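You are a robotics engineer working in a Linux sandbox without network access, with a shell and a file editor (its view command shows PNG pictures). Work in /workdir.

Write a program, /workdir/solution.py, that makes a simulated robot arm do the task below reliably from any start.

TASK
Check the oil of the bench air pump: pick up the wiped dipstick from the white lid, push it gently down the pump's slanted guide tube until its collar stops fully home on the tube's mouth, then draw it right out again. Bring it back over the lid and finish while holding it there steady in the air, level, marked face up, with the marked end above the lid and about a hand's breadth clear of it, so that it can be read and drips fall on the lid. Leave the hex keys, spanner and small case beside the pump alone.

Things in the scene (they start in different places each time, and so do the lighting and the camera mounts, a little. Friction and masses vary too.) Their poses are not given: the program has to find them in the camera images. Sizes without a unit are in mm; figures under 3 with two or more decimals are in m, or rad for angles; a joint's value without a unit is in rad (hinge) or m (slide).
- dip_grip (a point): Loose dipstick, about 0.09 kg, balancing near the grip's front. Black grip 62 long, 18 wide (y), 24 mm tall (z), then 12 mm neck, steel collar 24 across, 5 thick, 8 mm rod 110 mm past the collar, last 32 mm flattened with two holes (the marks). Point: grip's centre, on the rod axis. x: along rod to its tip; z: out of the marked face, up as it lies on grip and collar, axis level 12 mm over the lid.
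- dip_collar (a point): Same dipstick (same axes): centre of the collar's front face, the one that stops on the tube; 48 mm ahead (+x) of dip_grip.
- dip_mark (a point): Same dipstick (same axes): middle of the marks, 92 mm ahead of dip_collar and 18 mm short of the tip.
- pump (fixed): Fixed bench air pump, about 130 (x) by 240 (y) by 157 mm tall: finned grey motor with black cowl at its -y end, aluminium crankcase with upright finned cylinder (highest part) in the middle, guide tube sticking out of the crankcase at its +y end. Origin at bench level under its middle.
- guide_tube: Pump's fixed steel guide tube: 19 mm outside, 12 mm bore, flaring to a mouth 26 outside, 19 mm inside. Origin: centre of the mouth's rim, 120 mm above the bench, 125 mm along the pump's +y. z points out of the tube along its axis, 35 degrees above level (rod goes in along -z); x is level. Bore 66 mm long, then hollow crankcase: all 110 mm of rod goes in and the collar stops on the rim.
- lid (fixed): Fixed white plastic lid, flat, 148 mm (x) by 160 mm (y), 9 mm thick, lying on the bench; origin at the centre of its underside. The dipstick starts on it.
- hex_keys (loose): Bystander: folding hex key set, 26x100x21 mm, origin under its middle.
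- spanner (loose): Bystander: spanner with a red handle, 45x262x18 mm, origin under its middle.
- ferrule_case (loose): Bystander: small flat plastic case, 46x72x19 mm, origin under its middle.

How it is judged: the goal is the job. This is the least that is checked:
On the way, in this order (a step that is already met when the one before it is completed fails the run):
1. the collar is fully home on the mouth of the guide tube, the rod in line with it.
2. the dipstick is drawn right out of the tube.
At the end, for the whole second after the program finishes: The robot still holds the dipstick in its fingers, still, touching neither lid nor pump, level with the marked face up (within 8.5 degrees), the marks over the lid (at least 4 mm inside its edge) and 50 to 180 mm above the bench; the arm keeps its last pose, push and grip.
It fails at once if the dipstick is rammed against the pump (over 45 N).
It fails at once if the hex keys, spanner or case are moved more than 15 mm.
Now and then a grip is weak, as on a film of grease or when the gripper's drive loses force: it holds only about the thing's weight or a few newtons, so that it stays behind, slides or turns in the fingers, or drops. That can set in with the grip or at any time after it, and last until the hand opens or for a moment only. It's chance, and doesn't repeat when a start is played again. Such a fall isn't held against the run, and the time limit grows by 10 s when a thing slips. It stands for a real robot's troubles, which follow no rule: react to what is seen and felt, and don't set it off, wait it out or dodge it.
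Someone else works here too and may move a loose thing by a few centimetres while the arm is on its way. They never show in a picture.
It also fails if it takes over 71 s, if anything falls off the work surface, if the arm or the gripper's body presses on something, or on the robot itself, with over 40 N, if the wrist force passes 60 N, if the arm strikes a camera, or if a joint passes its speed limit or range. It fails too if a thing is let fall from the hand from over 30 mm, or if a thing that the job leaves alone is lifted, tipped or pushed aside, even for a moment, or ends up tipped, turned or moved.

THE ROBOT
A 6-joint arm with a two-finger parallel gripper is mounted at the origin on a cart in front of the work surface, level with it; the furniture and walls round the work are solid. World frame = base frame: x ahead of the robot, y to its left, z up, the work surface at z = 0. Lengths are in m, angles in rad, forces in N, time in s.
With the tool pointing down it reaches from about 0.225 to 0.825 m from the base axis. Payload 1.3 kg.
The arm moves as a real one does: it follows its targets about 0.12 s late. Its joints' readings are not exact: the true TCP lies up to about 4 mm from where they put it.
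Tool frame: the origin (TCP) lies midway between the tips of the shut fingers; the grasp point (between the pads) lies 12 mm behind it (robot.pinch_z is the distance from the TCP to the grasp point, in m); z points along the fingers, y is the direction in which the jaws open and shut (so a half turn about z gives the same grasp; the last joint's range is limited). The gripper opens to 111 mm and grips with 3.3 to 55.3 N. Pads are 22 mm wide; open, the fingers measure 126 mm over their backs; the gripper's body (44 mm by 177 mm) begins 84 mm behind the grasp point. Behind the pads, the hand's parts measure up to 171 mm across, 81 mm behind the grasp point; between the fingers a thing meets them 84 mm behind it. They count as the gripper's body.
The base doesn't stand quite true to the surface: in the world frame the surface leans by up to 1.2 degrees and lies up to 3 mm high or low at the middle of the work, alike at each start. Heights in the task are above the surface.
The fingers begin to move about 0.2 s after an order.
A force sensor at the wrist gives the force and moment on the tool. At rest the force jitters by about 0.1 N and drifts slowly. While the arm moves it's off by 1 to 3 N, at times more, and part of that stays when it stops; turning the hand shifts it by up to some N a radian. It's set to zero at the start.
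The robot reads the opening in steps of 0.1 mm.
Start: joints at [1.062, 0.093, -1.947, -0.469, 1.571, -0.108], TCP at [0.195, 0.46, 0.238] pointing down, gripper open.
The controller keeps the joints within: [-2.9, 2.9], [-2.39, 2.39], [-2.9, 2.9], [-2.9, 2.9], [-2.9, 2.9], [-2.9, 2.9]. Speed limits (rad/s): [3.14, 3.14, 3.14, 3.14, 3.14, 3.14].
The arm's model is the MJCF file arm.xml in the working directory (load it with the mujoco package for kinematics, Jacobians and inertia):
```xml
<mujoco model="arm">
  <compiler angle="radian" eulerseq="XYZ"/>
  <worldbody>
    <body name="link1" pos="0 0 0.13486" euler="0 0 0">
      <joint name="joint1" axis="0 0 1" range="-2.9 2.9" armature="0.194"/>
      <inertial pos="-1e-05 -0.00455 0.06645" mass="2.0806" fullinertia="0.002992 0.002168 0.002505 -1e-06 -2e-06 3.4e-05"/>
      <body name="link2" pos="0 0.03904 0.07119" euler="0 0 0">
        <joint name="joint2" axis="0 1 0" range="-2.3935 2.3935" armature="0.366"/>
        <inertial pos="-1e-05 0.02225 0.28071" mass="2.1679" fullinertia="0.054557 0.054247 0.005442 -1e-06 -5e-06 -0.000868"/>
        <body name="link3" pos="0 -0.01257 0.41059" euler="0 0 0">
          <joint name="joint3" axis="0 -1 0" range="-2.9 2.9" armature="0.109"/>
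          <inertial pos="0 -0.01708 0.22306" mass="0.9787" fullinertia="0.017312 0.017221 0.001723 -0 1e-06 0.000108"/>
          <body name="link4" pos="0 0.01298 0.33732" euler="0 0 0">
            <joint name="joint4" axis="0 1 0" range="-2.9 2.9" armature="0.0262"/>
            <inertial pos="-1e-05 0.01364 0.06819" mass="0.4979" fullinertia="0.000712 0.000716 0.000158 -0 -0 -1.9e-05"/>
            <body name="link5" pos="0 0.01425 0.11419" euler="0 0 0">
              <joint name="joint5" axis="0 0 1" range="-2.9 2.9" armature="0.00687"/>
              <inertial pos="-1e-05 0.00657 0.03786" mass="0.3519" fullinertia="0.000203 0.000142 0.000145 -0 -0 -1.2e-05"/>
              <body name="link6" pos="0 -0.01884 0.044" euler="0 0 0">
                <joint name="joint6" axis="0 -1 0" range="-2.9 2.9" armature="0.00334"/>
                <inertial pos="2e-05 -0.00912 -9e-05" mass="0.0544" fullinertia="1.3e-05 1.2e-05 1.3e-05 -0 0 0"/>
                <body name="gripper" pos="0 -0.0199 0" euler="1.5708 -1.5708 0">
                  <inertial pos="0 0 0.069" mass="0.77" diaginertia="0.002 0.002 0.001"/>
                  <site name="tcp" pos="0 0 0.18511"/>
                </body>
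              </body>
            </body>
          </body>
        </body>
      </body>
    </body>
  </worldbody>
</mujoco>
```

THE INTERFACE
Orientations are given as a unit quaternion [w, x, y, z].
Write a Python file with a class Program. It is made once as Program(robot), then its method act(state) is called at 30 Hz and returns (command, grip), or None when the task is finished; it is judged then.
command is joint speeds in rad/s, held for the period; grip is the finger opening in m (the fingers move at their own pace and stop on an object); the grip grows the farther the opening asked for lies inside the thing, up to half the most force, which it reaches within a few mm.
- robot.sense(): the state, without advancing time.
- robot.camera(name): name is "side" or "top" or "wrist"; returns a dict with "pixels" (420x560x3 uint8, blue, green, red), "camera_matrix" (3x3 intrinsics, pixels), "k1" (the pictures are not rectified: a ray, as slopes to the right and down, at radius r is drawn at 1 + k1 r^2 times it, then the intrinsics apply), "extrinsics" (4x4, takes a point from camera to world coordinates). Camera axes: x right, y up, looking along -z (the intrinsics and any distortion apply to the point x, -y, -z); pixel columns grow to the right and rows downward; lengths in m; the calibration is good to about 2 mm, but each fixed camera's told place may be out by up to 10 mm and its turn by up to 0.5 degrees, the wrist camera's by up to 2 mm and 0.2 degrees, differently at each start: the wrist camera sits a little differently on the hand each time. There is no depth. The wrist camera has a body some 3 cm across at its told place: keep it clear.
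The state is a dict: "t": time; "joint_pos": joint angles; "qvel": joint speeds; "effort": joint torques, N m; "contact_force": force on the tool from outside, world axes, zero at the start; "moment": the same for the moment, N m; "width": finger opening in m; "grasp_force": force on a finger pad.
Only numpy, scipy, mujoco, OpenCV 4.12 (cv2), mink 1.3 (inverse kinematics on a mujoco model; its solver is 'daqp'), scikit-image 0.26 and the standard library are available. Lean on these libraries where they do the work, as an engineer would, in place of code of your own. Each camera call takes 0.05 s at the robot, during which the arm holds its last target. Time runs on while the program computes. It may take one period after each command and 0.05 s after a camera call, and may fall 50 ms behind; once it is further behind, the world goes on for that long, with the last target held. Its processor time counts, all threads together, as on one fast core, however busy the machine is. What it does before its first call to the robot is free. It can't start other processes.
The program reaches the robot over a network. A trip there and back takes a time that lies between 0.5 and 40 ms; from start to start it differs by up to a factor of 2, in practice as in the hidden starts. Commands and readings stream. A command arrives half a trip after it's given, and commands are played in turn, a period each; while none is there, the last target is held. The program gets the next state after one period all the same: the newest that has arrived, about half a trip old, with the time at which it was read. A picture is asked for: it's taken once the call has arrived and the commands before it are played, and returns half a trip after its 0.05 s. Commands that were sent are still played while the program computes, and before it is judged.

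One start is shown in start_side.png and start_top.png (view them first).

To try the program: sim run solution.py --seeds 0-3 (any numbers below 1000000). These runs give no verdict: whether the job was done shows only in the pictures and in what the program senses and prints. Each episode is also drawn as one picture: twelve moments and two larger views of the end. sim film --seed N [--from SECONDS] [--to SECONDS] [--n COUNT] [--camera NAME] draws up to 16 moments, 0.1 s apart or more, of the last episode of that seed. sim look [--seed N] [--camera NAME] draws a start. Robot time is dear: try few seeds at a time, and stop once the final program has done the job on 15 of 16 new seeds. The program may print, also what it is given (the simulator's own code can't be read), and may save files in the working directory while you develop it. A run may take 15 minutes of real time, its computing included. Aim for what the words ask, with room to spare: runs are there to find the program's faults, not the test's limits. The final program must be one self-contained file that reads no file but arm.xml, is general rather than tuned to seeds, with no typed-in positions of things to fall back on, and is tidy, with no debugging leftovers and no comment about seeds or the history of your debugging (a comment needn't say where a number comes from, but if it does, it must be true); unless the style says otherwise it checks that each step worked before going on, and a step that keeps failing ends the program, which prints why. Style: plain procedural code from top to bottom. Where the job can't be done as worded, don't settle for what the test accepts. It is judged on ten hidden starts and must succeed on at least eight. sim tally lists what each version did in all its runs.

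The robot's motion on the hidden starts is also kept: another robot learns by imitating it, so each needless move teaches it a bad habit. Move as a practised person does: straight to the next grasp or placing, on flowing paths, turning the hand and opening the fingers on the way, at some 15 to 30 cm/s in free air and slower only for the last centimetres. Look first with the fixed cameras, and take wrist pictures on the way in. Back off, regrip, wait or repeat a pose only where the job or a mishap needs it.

View /workdir/start_side.png

View /workdir/start_top.png

```bash
cd /workdir; ls -la; sim --help; sim run --help; sim look --help; sim film --help; nproc; python -V
```

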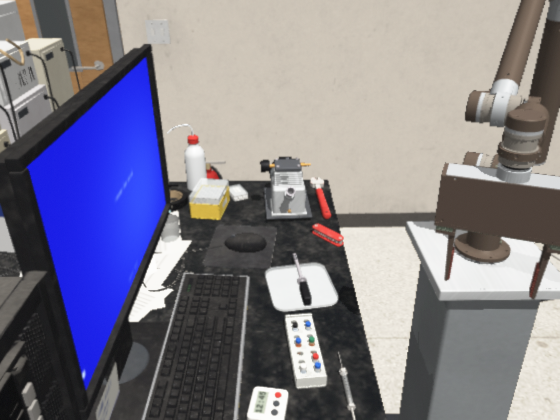

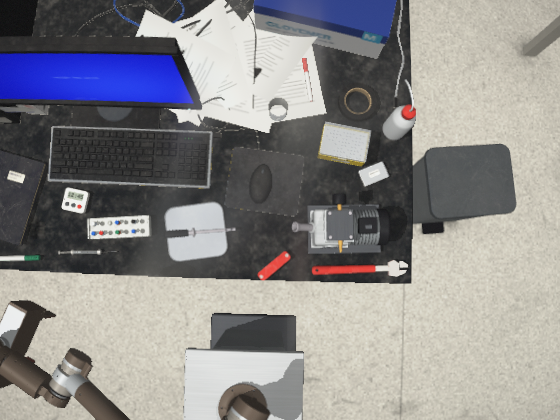

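```text
total 636
drwxr-xr-x  3 agent agent   4096 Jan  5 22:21 .
drwxr-xr-x 23 root  root    4096 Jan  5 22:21 ..
-rw-r--r--  1 agent agent   2086 Jan  1  1970 arm.xml
drwxr-xr-x  2 agent agent   4096 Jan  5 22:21 pics
-rw-r--r--  1 agent agent 292388 Jan  1  1970 start_side.png
-rw-r--r--  1 agent agent 338411 Jan  1  1970 start_top.png
usage: sim [-h] {run,look,film,tally} ...

positional arguments:
  {run,look,film,tally}

options:
  -h, --help            show this help message and exit
usage: sim run [-h] [--seeds SEEDS] [--film] program

positional arguments:
  program

options:
  -h, --help     show this help message and exit
  --seeds SEEDS
  --film
usage: sim look [-h] [--seed SEED] [--camera CAMERA]

options:
  -h, --help       show this help message and exit
  --seed SEED
  --camera CAMERA
usage: sim film [-h] [--seed SEED] [--from START] [--to STOP] [--n N]
                [--camera CAMERA]

options:
  -h, --help       show this help message and exit
  --seed SEED
  --from START
  --to STOP
  --n N
  --camera CAMERA
4
Python 3.13.15
```

```bash
cd /workdir; mkdir -p dev; cat > dev/cap.py <<'E'
import pickle,time,numpy as np,os
class Program:
    def __init__(s,robot):
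        s.r=robot
        print([a for a in dir(robot) if not a.startswith('_')], robot.pinch_z)
    def act(s,st):
        d={n:s.r.camera(n) for n in('top','side','wrist')}
        d['st']=st
        print(st)
        for n in ('top','side','wrist'): print(n,{k:np.round(v,4) for k,v in d[n].items() if k!='pixels'})
        pickle.dump(d,open('dev/cap_%d.pkl'%(int(d['top']['pixels'].sum())%100000),'wb'))
        print('saved',int(d['top']['pixels'].sum())%100000)
        return None
E
sim run dev/cap.py --seeds 0-5; ls dev pics; sim look --seed 7 --camera top
```

```text
seed 0: ran (1.47 s)
  peaks (forces smoothed over 0.04 s; joint_speed as a share of its limit): {'wrist_N': 0.54, 'joint_speed': 0.01}
  printed:
    ['MotionError', 'camera', 'pinch_z', 'sense'] 0.0115
    {'t': 0.0, 'joint_pos': array([ 1.05806835,  0.10436965, -1.94830319, -0.45892655,  1.5647934 ,
           -0.10763944]), 'qvel': array([ 0.00094115, -0.01257419,  0.02597038, -0.0322819 ,  0.02091428,
           -0.00035324]), 'effort': array([ 1.87265654e-01, -1.07117355e+01,  1.15216606e+01, -1.87203189e+00,
            2.52755479e-02,  3.66897446e-03]), 'contact_force': array([0., 0., 0.]), 'moment': array([-2.89823793e-05, -4.07791336e-04,  2.46677220e-04]), 'grasp_force': 0.0, 'width': 0.111144}
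    top {'camera_matrix': array([[520.3668,   0.    , 280.7839],
           [  0.    , 520.3668, 213.1134],
           [  0.    ,   0.    ,   1.    ]]), 'k1': np.float64(-0.1586), 'extrinsics': array([[-2.0000e-04,  9.9340e-01, -1.1460e-01,  3.6920e-01],
           [-1.0000e+00,  5.0000e-04,  6.7000e-03, -5.0100e-02],
           [ 6.7000e-03,  1.1460e-01,  9.9340e-01,  1.4034e+00],
           [ 0.0000e+00,  0.0000e+00,  0.0000e+00,  1.0000e+00]])}
    side {'camera_matrix': array([[506.4918,   0.    , 274.2236],
           [  0.    , 506.4918, 208.0817],
           [  0.    ,   0.    ,   1.    ]]), 'k1': np.float64(0.0662), 'extrinsics': array([[-0.9997, -0.0204, -0.0141,  0.4806],
           [-0.0029, -0.4683,  0.8836,  1.0888],
           [-0.0246,  0.8833,  0.4681,  0.7148],
           [ 0.    ,  0.    ,  0.    ,  1.    ]])}
    wrist {'camera_matrix': array([[325.2119,   0.    , 275.5305],
           [  0.    , 325.2119, 216.9043],
           [  0.    ,   0.    ,   1.    ]]), 'k1': np.float64(-0.0271), 'extrinsics': array([[ 0.9192,  0.3774,  0.1122,  0.2225],
           [-0.3937,  0.8791,  0.2686,  0.5332],
           [ 0.0027, -0.2911,  0.9567,  0.3947],
           [ 0.    ,  0.    ,  0.    ,  1.    ]])}
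    saved 912
seed 1: ran (1.49 s)
  peaks (forces smoothed over 0.04 s; joint_speed as a share of its limit): {'wrist_N': 0.54, 'joint_speed': 0.01}
  printed:
    ['MotionError', 'camera', 'pinch_z', 'sense'] 0.0115
    {'t': 0.0, 'joint_pos': array([ 1.05806967,  0.10437086, -1.94830503, -0.45892786,  1.56479378,
           -0.10763594]), 'qvel': array([ 0.00021307, -0.01206094,  0.02612566, -0.03188753,  0.0229403 ,
            0.00056543]), 'effort': array([ 1.89256489e-01, -1.07237741e+01,  1.15262044e+01, -1.87066851e+00,
            3.54203967e-02,  8.54597413e-03]), 'contact_force': array([0., 0., 0.]), 'moment': array([0.00472653, 0.00315084, 0.00178101]), 'grasp_force': 0.0, 'width': 0.111144}
    top {'camera_matrix': array([[520.3668,   0.    , 280.7839],
           [  0.    , 520.3668, 213.1134],
           [  0.    ,   0.    ,   1.    ]]), 'k1': np.float64(-0.1586), 'extrinsics': array([[-0.0192,  0.9957, -0.0905,  0.3642],
           [-0.9998, -0.0184,  0.0091, -0.0593],
           [ 0.0074,  0.0906,  0.9959,  1.3957],
           [ 0.    ,  0.    ,  0.    ,  1.    ]])}
    side {'camera_matrix': array([[506.4918,   0.    , 274.2236],
           [  0.    , 506.4918, 208.0817],
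           [  0.    ,   0.    ,   1.    ]]), 'k1': np.float64(0.0662), 'extrinsics': array([[-0.9997, -0.0257,  0.0021,  0.4979],
           [ 0.0142, -0.4816,  0.8763,  1.0935],
           [-0.0215,  0.876 ,  0.4818,  0.7387],
           [ 0.    ,  0.    ,  0.    ,  1.    ]])}
    wrist {'camera_matrix': array([[325.2119,   0.    , 275.5305],
           [  0.    , 325.2119, 216.9043],
           [  0.    ,   0.    ,   1.    ]]), 'k1': np.float64(-0.0271), 'extrinsics': array([[ 0.9192,  0.3774,  0.1121,  0.2225],
           [-0.3937,  0.8792,  0.2684,  0.5332],
           [ 0.0027, -0.2908,  0.9568,  0.3948],
           [ 0.    ,  0.    ,  0.    ,  1.    ]])}
    saved 83325
seed 2: ran (1.49 s)
  peaks (forces smoothed over 0.04 s; joint_speed as a share of its limit): {'wrist_N': 0.54, 'joint_speed': 0.01}
  printed:
    ['MotionError', 'camera', 'pinch_z', 'sense'] 0.0115
    {'t': 0.0, 'joint_pos': array([ 1.05807145,  0.10437091, -1.94830418, -0.45892667,  1.56479234,
           -0.10763488]), 'qvel': array([ 8.17767254e-05, -1.27182978e-02,  2.76942743e-02, -3.14638340e-02,
            2.24301372e-02, -1.12741626e-03]), 'effort': array([ 1.87298635e-01, -1.07318665e+01,  1.15213018e+01, -1.87221491e+00,
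            2.61085761e-02, -6.61630767e-03]), 'contact_force': array([0., 0., 0.]), 'moment': array([-7.25576513e-05,  6.86662049e-04,  5.17807355e-04]), 'grasp_force': 0.0, 'width': 0.111144}
    top {'camera_matrix': array([[520.3668,   0.    , 280.7839],
           [  0.    , 520.3668, 213.1134],
           [  0.    ,   0.    ,   1.    ]]), 'k1': np.float64(-0.1586), 'extrinsics': array([[-2.990e-02,  9.931e-01, -1.135e-01,  3.535e-01],
           [-9.996e-01, -2.990e-02,  1.400e-03, -6.860e-02],
           [-2.000e-03,  1.135e-01,  9.935e-01,  1.429e+00],
           [ 0.000e+00,  0.000e+00,  0.000e+00,  1.000e+00]])}
    side {'camera_matrix': array([[506.4918,   0.    , 274.2236],
           [  0.    , 506.4918, 208.0817],
           [  0.    ,   0.    ,   1.    ]]), 'k1': np.float64(0.0662), 'extrinsics': array([[-0.9992, -0.0355, -0.0177,  0.5042],
           [ 0.0017, -0.4837,  0.8752,  1.0909],
           [-0.0396,  0.8745,  0.4834,  0.7346],
           [ 0.    ,  0.    ,  0.    ,  1.    ]])}
    wrist {'camera_matrix': array([[325.2119,   0.    , 275.5305],
           [  0.    , 325.2119, 216.9043],
           [  0.    ,   0.    ,   1.    ]]), 'k1': np.float64(-0.0271), 'extrinsics': array([[ 0.9192,  0.3774,  0.1121,  0.2225],
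           [-0.3937,  0.8792,  0.2684,  0.5332],
           [ 0.0027, -0.2908,  0.9568,  0.3948],
           [ 0.    ,  0.    ,  0.    ,  1.    ]])}
    saved 36327
seed 3: ran (1.47 s)
  peaks (forces smoothed over 0.04 s; joint_speed as a share of its limit): {'wrist_N': 0.54, 'joint_speed': 0.01}
  printed:
    ['MotionError', 'camera', 'pinch_z', 'sense'] 0.0115
    {'t': 0.0, 'joint_pos': array([ 1.05807017,  0.10437067, -1.9483055 , -0.45892682,  1.56479556,
           -0.10763664]), 'qvel': array([-9.16139028e-05, -1.17204880e-02,  2.71399646e-02, -3.12542506e-02,
            2.15841816e-02, -8.80166913e-04]), 'effort': array([ 1.79614824e-01, -1.07454626e+01,  1.15192336e+01, -1.86191524e+00,
            3.04407768e-02, -1.31979281e-03]), 'contact_force': array([0., 0., 0.]), 'moment': array([-0.00372094,  0.0005828 ,  0.00283656]), 'grasp_force': 0.0, 'width': 0.111144}
    top {'camera_matrix': array([[520.3668,   0.    , 280.7839],
           [  0.    , 520.3668, 213.1134],
           [  0.    ,   0.    ,   1.    ]]), 'k1': np.float64(-0.1586), 'extrinsics': array([[-0.0123,  0.9951, -0.098 ,  0.3683],
           [-0.9999, -0.0119,  0.0049, -0.0688],
           [ 0.0037,  0.098 ,  0.9952,  1.4233],
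           [ 0.    ,  0.    ,  0.    ,  1.    ]])}
    side {'camera_matrix': array([[506.4918,   0.    , 274.2236],
           [  0.    , 506.4918, 208.0817],
           [  0.    ,   0.    ,   1.    ]]), 'k1': np.float64(0.0662), 'extrinsics': array([[-0.9995,  0.0208, -0.0233,  0.4799],
           [-0.0305, -0.4831,  0.875 ,  1.0902],
           [ 0.0069,  0.8753,  0.4835,  0.7317],
           [ 0.    ,  0.    ,  0.    ,  1.    ]])}
    wrist {'camera_matrix': array([[325.2119,   0.    , 275.5305],
           [  0.    , 325.2119, 216.9043],
           [  0.    ,   0.    ,   1.    ]]), 'k1': np.float64(-0.0271), 'extrinsics': array([[ 0.9192,  0.3774,  0.1122,  0.2225],
           [-0.3937,  0.8791,  0.2686,  0.5332],
           [ 0.0027, -0.2911,  0.9567,  0.3947],
           [ 0.    ,  0.    ,  0.    ,  1.    ]])}
    saved 3101
seed 4: ran (1.48 s)
  peaks (forces smoothed over 0.04 s; joint_speed as a share of its limit): {'wrist_N': 0.54, 'joint_speed': 0.01}
  printed:
    ['MotionError', 'camera', 'pinch_z', 'sense'] 0.0115
    {'t': 0.0, 'joint_pos': array([ 1.05806998,  0.10437092, -1.94830455, -0.45892576,  1.56479405,
           -0.10763673]), 'qvel': array([ 0.00029959, -0.01199722,  0.02672527, -0.03231367,  0.02130623,
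           -0.00010279]), 'effort': array([ 1.85697581e-01, -1.07389896e+01,  1.15191925e+01, -1.86857425e+00,
            1.78982997e-02, -5.02705054e-03]), 'contact_force': array([0., 0., 0.]), 'moment': array([ 0.00066007, -0.00123454,  0.00577705]), 'grasp_force': 0.0, 'width': 0.111144}
    top {'camera_matrix': array([[520.3668,   0.    , 280.7839],
           [  0.    , 520.3668, 213.1134],
           [  0.    ,   0.    ,   1.    ]]), 'k1': np.float64(-0.1586), 'extrinsics': array([[-0.0356,  0.9925, -0.1167,  0.3673],
           [-0.9993, -0.0342,  0.0136, -0.0617],
           [ 0.0095,  0.1171,  0.9931,  1.3907],
           [ 0.    ,  0.    ,  0.    ,  1.    ]])}
    side {'camera_matrix': array([[506.4918,   0.    , 274.2236],
           [  0.    , 506.4918, 208.0817],
           [  0.    ,   0.    ,   1.    ]]), 'k1': np.float64(0.0662), 'extrinsics': array([[-0.9994,  0.0257, -0.0248,  0.4868],
           [-0.034 , -0.472 ,  0.8809,  1.0934],
           [ 0.0109,  0.8812,  0.4726,  0.7392],
           [ 0.    ,  0.    ,  0.    ,  1.    ]])}
    wrist {'camera_matrix': array([[325.2119,   0.    , 275.5305],
           [  0.    , 325.2119, 216.9043],
           [  0.    ,   0.    ,   1.    ]]), 'k1': np.float64(-0.0271), 'extrinsics': array([[ 0.9192,  0.3774,  0.1122,  0.2225],
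           [-0.3937,  0.8791,  0.2686,  0.5332],
           [ 0.0027, -0.2911,  0.9567,  0.3947],
           [ 0.    ,  0.    ,  0.    ,  1.    ]])}
    saved 78369
seed 5: ran (1.48 s)
  peaks (forces smoothed over 0.04 s; joint_speed as a share of its limit): {'wrist_N': 0.54, 'joint_speed': 0.01}
  printed:
    ['MotionError', 'camera', 'pinch_z', 'sense'] 0.0115
    {'t': 0.0, 'joint_pos': array([ 1.05807027,  0.10436952, -1.9483049 , -0.45892884,  1.5647943 ,
           -0.10763839]), 'qvel': array([ 0.00070075, -0.01113537,  0.02651144, -0.03278343,  0.02211667,
           -0.00036979]), 'effort': array([ 1.86605669e-01, -1.07558156e+01,  1.15099971e+01, -1.86434286e+00,
            1.54342885e-02,  4.27086598e-03]), 'contact_force': array([0., 0., 0.]), 'moment': array([-0.00555978, -0.00195544, -0.00047433]), 'grasp_force': 0.0, 'width': 0.111144}
    top {'camera_matrix': array([[520.3668,   0.    , 280.7839],
           [  0.    , 520.3668, 213.1134],
           [  0.    ,   0.    ,   1.    ]]), 'k1': np.float64(-0.1586), 'extrinsics': array([[-0.0226,  0.9921, -0.1234,  0.3425],
           [-0.9997, -0.0216,  0.0095, -0.0621],
           [ 0.0067,  0.1236,  0.9923,  1.4215],
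           [ 0.    ,  0.    ,  0.    ,  1.    ]])}
    side {'camera_matrix': array([[506.4918,   0.    , 274.2236],
           [  0.    , 506.4918, 208.0817],
           [  0.    ,   0.    ,   1.    ]]), 'k1': np.float64(0.0662), 'extrinsics': array([[-0.9991, -0.0425,  0.0033,  0.5069],
           [ 0.0236, -0.4872,  0.873 ,  1.0828],
           [-0.0355,  0.8723,  0.4877,  0.727 ],
           [ 0.    ,  0.    ,  0.    ,  1.    ]])}
    wrist {'camera_matrix': array([[325.2119,   0.    , 275.5305],
           [  0.    , 325.2119, 216.9043],
           [  0.    ,   0.    ,   1.    ]]), 'k1': np.float64(-0.0271), 'extrinsics': array([[ 0.9192,  0.3774,  0.1122,  0.2225],
           [-0.3937,  0.8791,  0.2686,  0.5332],
           [ 0.0027, -0.2911,  0.9567,  0.3947],
           [ 0.    ,  0.    ,  0.    ,  1.    ]])}
    saved 3532
6 run
dev:
cap.py
cap_3101.pkl
cap_3532.pkl
cap_36327.pkl
cap_78369.pkl
cap_83325.pkl
cap_912.pkl

pics:
picture: /workdir/pics/look_1.png
```

```bash
cd /workdir/dev; i=0; for k in 912 83325 36327 3101 78369 3532; do mv cap_$k.pkl s$i.pkl; i=$((i+1)); done
cat > v.py <<'E'
import pickle,cv2,numpy as np
T=[];S=[]
for i in range(6):
    d=pickle.load(open(f's{i}.pkl','rb'))
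    T.append(cv2.resize(d['top']['pixels'][140:310,130:450],None,fx=3,fy=3,interpolation=cv2.INTER_CUBIC))
    S.append(cv2.resize(d['side']['pixels'][130:340,200:400],None,fx=3,fy=3,interpolation=cv2.INTER_CUBIC))
cv2.imwrite('t.png',np.vstack([np.hstack(T[i:i+2]) for i in(0,2,4)]))
cv2.imwrite('s.png',np.vstack([np.hstack(S[i:i+3]) for i in(0,3)]))
cv2.imwrite('w.png',d['wrist']['pixels'])
import mujoco
m=mujoco.MjModel.from_xml_path('../arm.xml');D=mujoco.MjData(m)
np.set_printoptions(precision=4,suppress=True)
for i in range(6):
    d=pickle.load(open(f's{i}.pkl','rb'))
    D.qpos[:]=d['st']['joint_pos'];mujoco.mj_kinematics(m,D)
    X=np.eye(4);X[:3,:3]=D.site_xmat[0].reshape(3,3);X[:3,3]=D.site_xpos[0]
    if i<2:print(X);print(np.linalg.inv(X)@d['wrist']['extrinsics'])
E
python v.py
```

View /workdir/dev/t.png

View /workdir/dev/s.png

View /workdir/dev/w.png

```text
[[ 0.394   0.9191 -0.006   0.1971]
 [ 0.9188 -0.394  -0.0229  0.4568]
 [-0.0235  0.0035 -0.9997  0.2307]
 [ 0.      0.      0.      1.    ]]
[[ 0.0003  0.9633  0.2686  0.0764]
 [ 1.     -0.0005  0.0006 -0.0062]
 [ 0.0007  0.2686 -0.9632 -0.1659]
 [ 0.      0.      0.      1.    ]]
[[ 0.394   0.9191 -0.006   0.1971]
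 [ 0.9188 -0.394  -0.0229  0.4568]
 [-0.0235  0.0035 -0.9997  0.2307]
 [ 0.      0.      0.      1.    ]]
[[ 0.0003  0.9633  0.2683  0.0764]
 [ 1.     -0.0005  0.0006 -0.0062]
 [ 0.0008  0.2683 -0.9633 -0.166 ]
 [ 0.      0.      0.      1.    ]]
```

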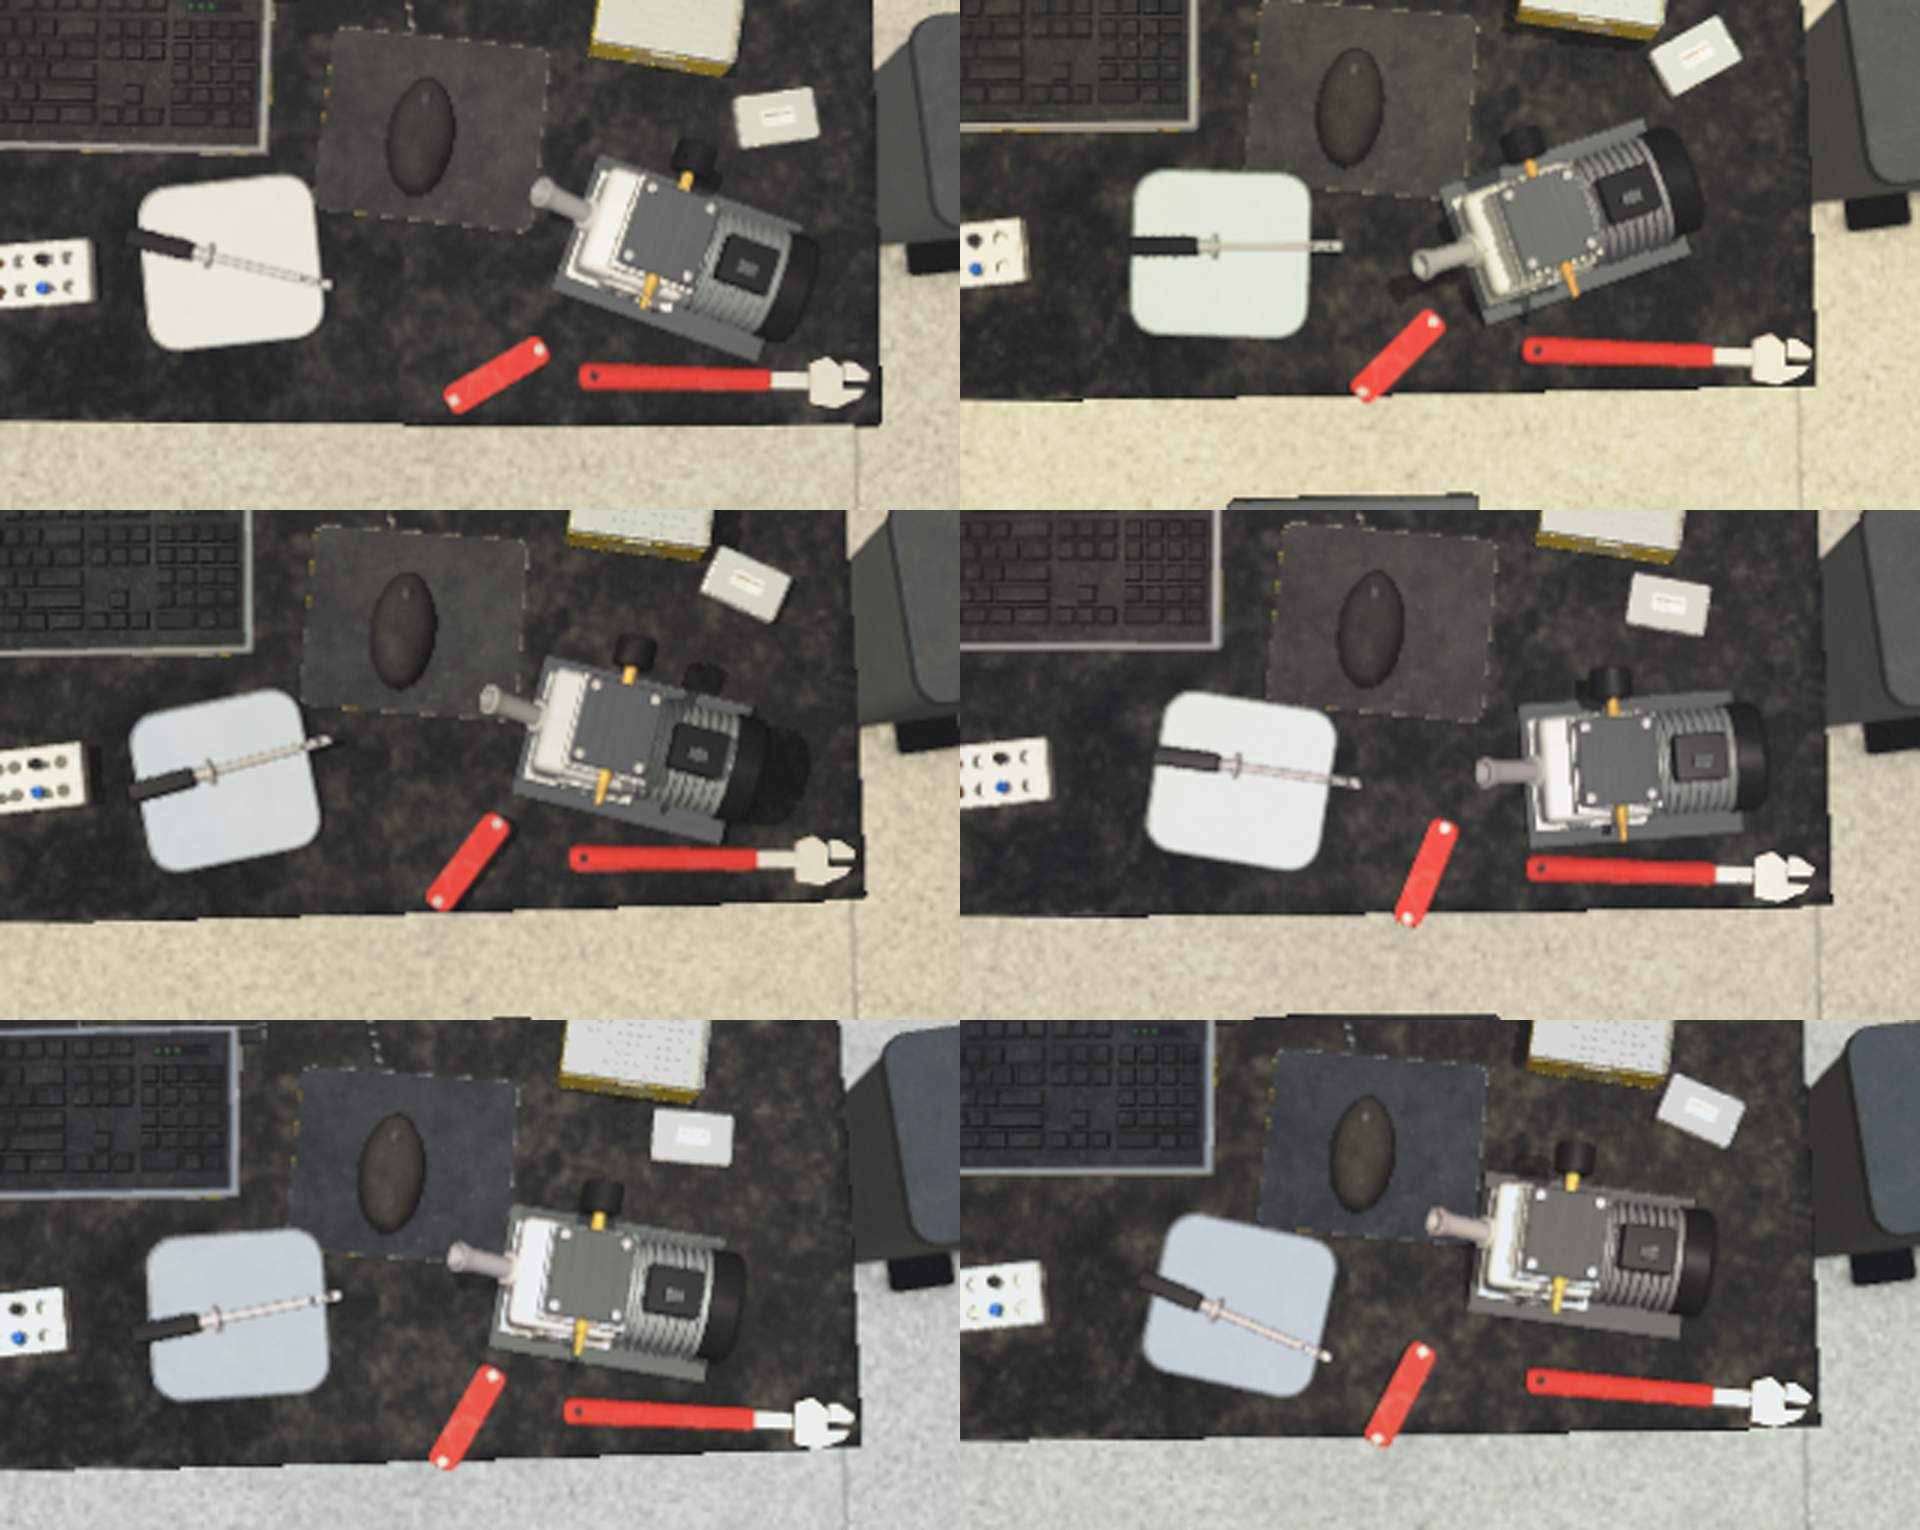

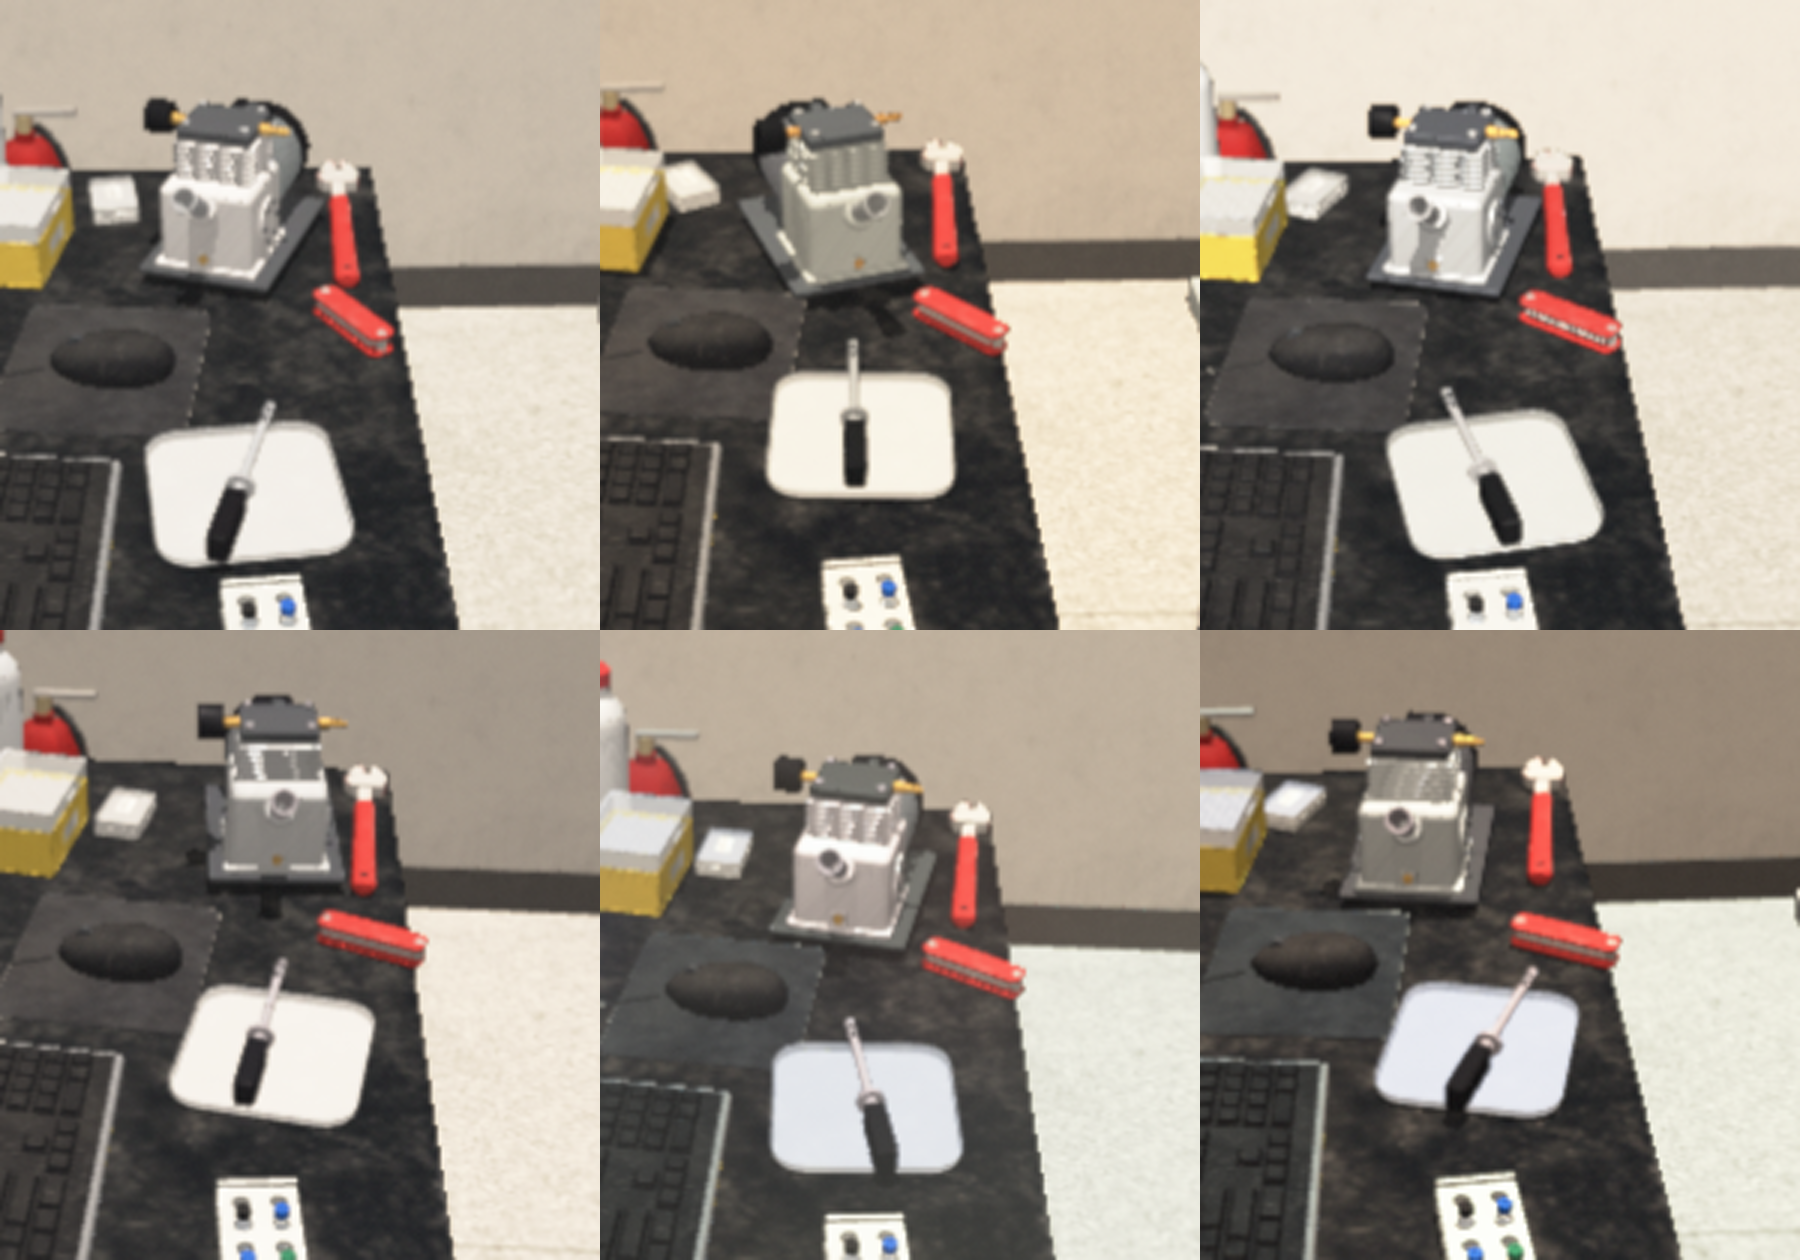

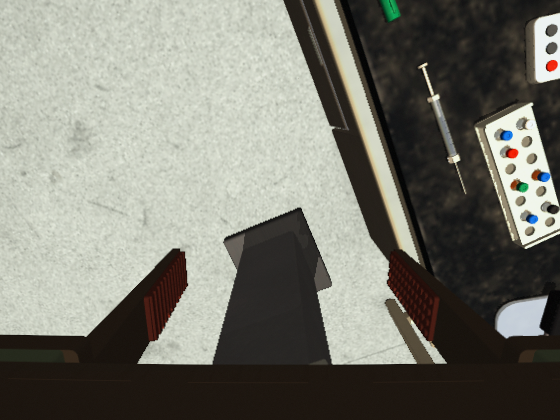

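```bash
cd /workdir/dev; cat > lib.py <<'E'
import cv2,numpy as np,mujoco
from scipy.spatial.transform import Rotation
np.set_printoptions(precision=4,suppress=True,linewidth=160)
def project(view,pts):
    E=view['extrinsics'];K=view['camera_matrix']
    p=(np.asarray(pts)-E[:3,3])@E[:3,:3]
    d=np.maximum(-p[...,2],1e-3)
    s=np.stack([p[...,0]/d,-p[...,1]/d],-1)
    s=s*(1+view['k1']*np.minimum((s*s).sum(-1,keepdims=True),1.5))
    return s*[K[0,0],K[1,1]]+K[:2,2]
def ray(view,uv):
    s=cv2.undistortPoints(np.array(uv,float).reshape(-1,1,2),view['camera_matrix'],np.array([view['k1'],0,0,0])).reshape(-1,2)
    return np.c_[s[:,0],-s[:,1],-np.ones(len(s))]@view['extrinsics'][:3,:3].T
def back(view,uv,z):
    r=ray(view,uv);o=view['extrinsics'][:3,3]
    return o+r*((z-o[2])/r[:,2:])
def ortho(view,z,x0,x1,y0,y1,st):
    X,Y=np.meshgrid(np.arange(x0,x1,st),np.arange(y0,y1,st))
    uv=project(view,np.stack([X,Y,X*0+z],-1)).astype(np.float32)
    return cv2.remap(view['pixels'],uv,None,cv2.INTER_CUBIC)
E
cat > v.py <<'E'
from lib import *
import pickle
for i in range(6):
    d=pickle.load(open(f's{i}.pkl','rb'));v=d['top']
    h=cv2.cvtColor(v['pixels'],cv2.COLOR_BGR2HSV)
    m=cv2.inRange(h,(10,100,120),(30,255,255))
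    n,l,s,c=cv2.connectedComponentsWithStats(m)
    print(i,[(s[k,4].item(),back(v,c[k],.147)[0,:2].round(3).tolist()) for k in range(1,n) if s[k,4]>4])
d=pickle.load(open(f's0.pkl','rb'));v=d['top']
f=lambda x,y:((x+.5)/3-.5+130,(y+.5)/3-.5+140)
print(back(v,[f(128,236),f(195,252),f(332,285)],.021),back(v,[f(543,191)],.12))
E
python v.py
```

```text
0 [(111, [0.664, -0.192]), (61, [0.643, -0.263]), (5, [0.571, 0.229]), (24, [0.547, -0.248]), (42, [0.458, -0.216])]
1 [(30, [0.816, -0.242]), (20, [0.804, -0.285]), (5, [0.757, -0.256]), (143, [0.636, -0.216]), (5, [0.63, -0.226]), (9, [0.557, 0.242]), (5, [0.555, 0.124]), (24, [0.518, -0.167]), (41, [0.43, -0.195])]
2 [(7, [0.662, -0.187]), (6, [0.659, -0.206]), (6, [0.65, -0.264]), (26, [0.542, -0.218]), (43, [0.451, -0.191])]
3 [(56, [0.651, -0.201]), (54, [0.64, -0.271]), (24, [0.511, -0.24]), (39, [0.418, -0.245])]
4 [(6, [0.815, -0.253]), (13, [0.641, -0.201]), (5, [0.634, -0.248]), (10, [0.629, -0.271]), (26, [0.525, -0.196]), (39, [0.433, -0.177])]
5 [(5, [0.822, -0.286]), (9, [0.808, -0.3]), (6, [0.78, -0.3]), (5, [0.651, -0.184]), (5, [0.648, -0.201]), (5, [0.637, -0.272]), (26, [0.547, -0.207]), (39, [0.454, -0.192])]
[[0.5145 0.232  0.021 ]
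 [0.5002 0.1712 0.021 ]
 [0.4709 0.0484 0.021 ]] [[ 0.5419 -0.1331  0.12  ]]
```

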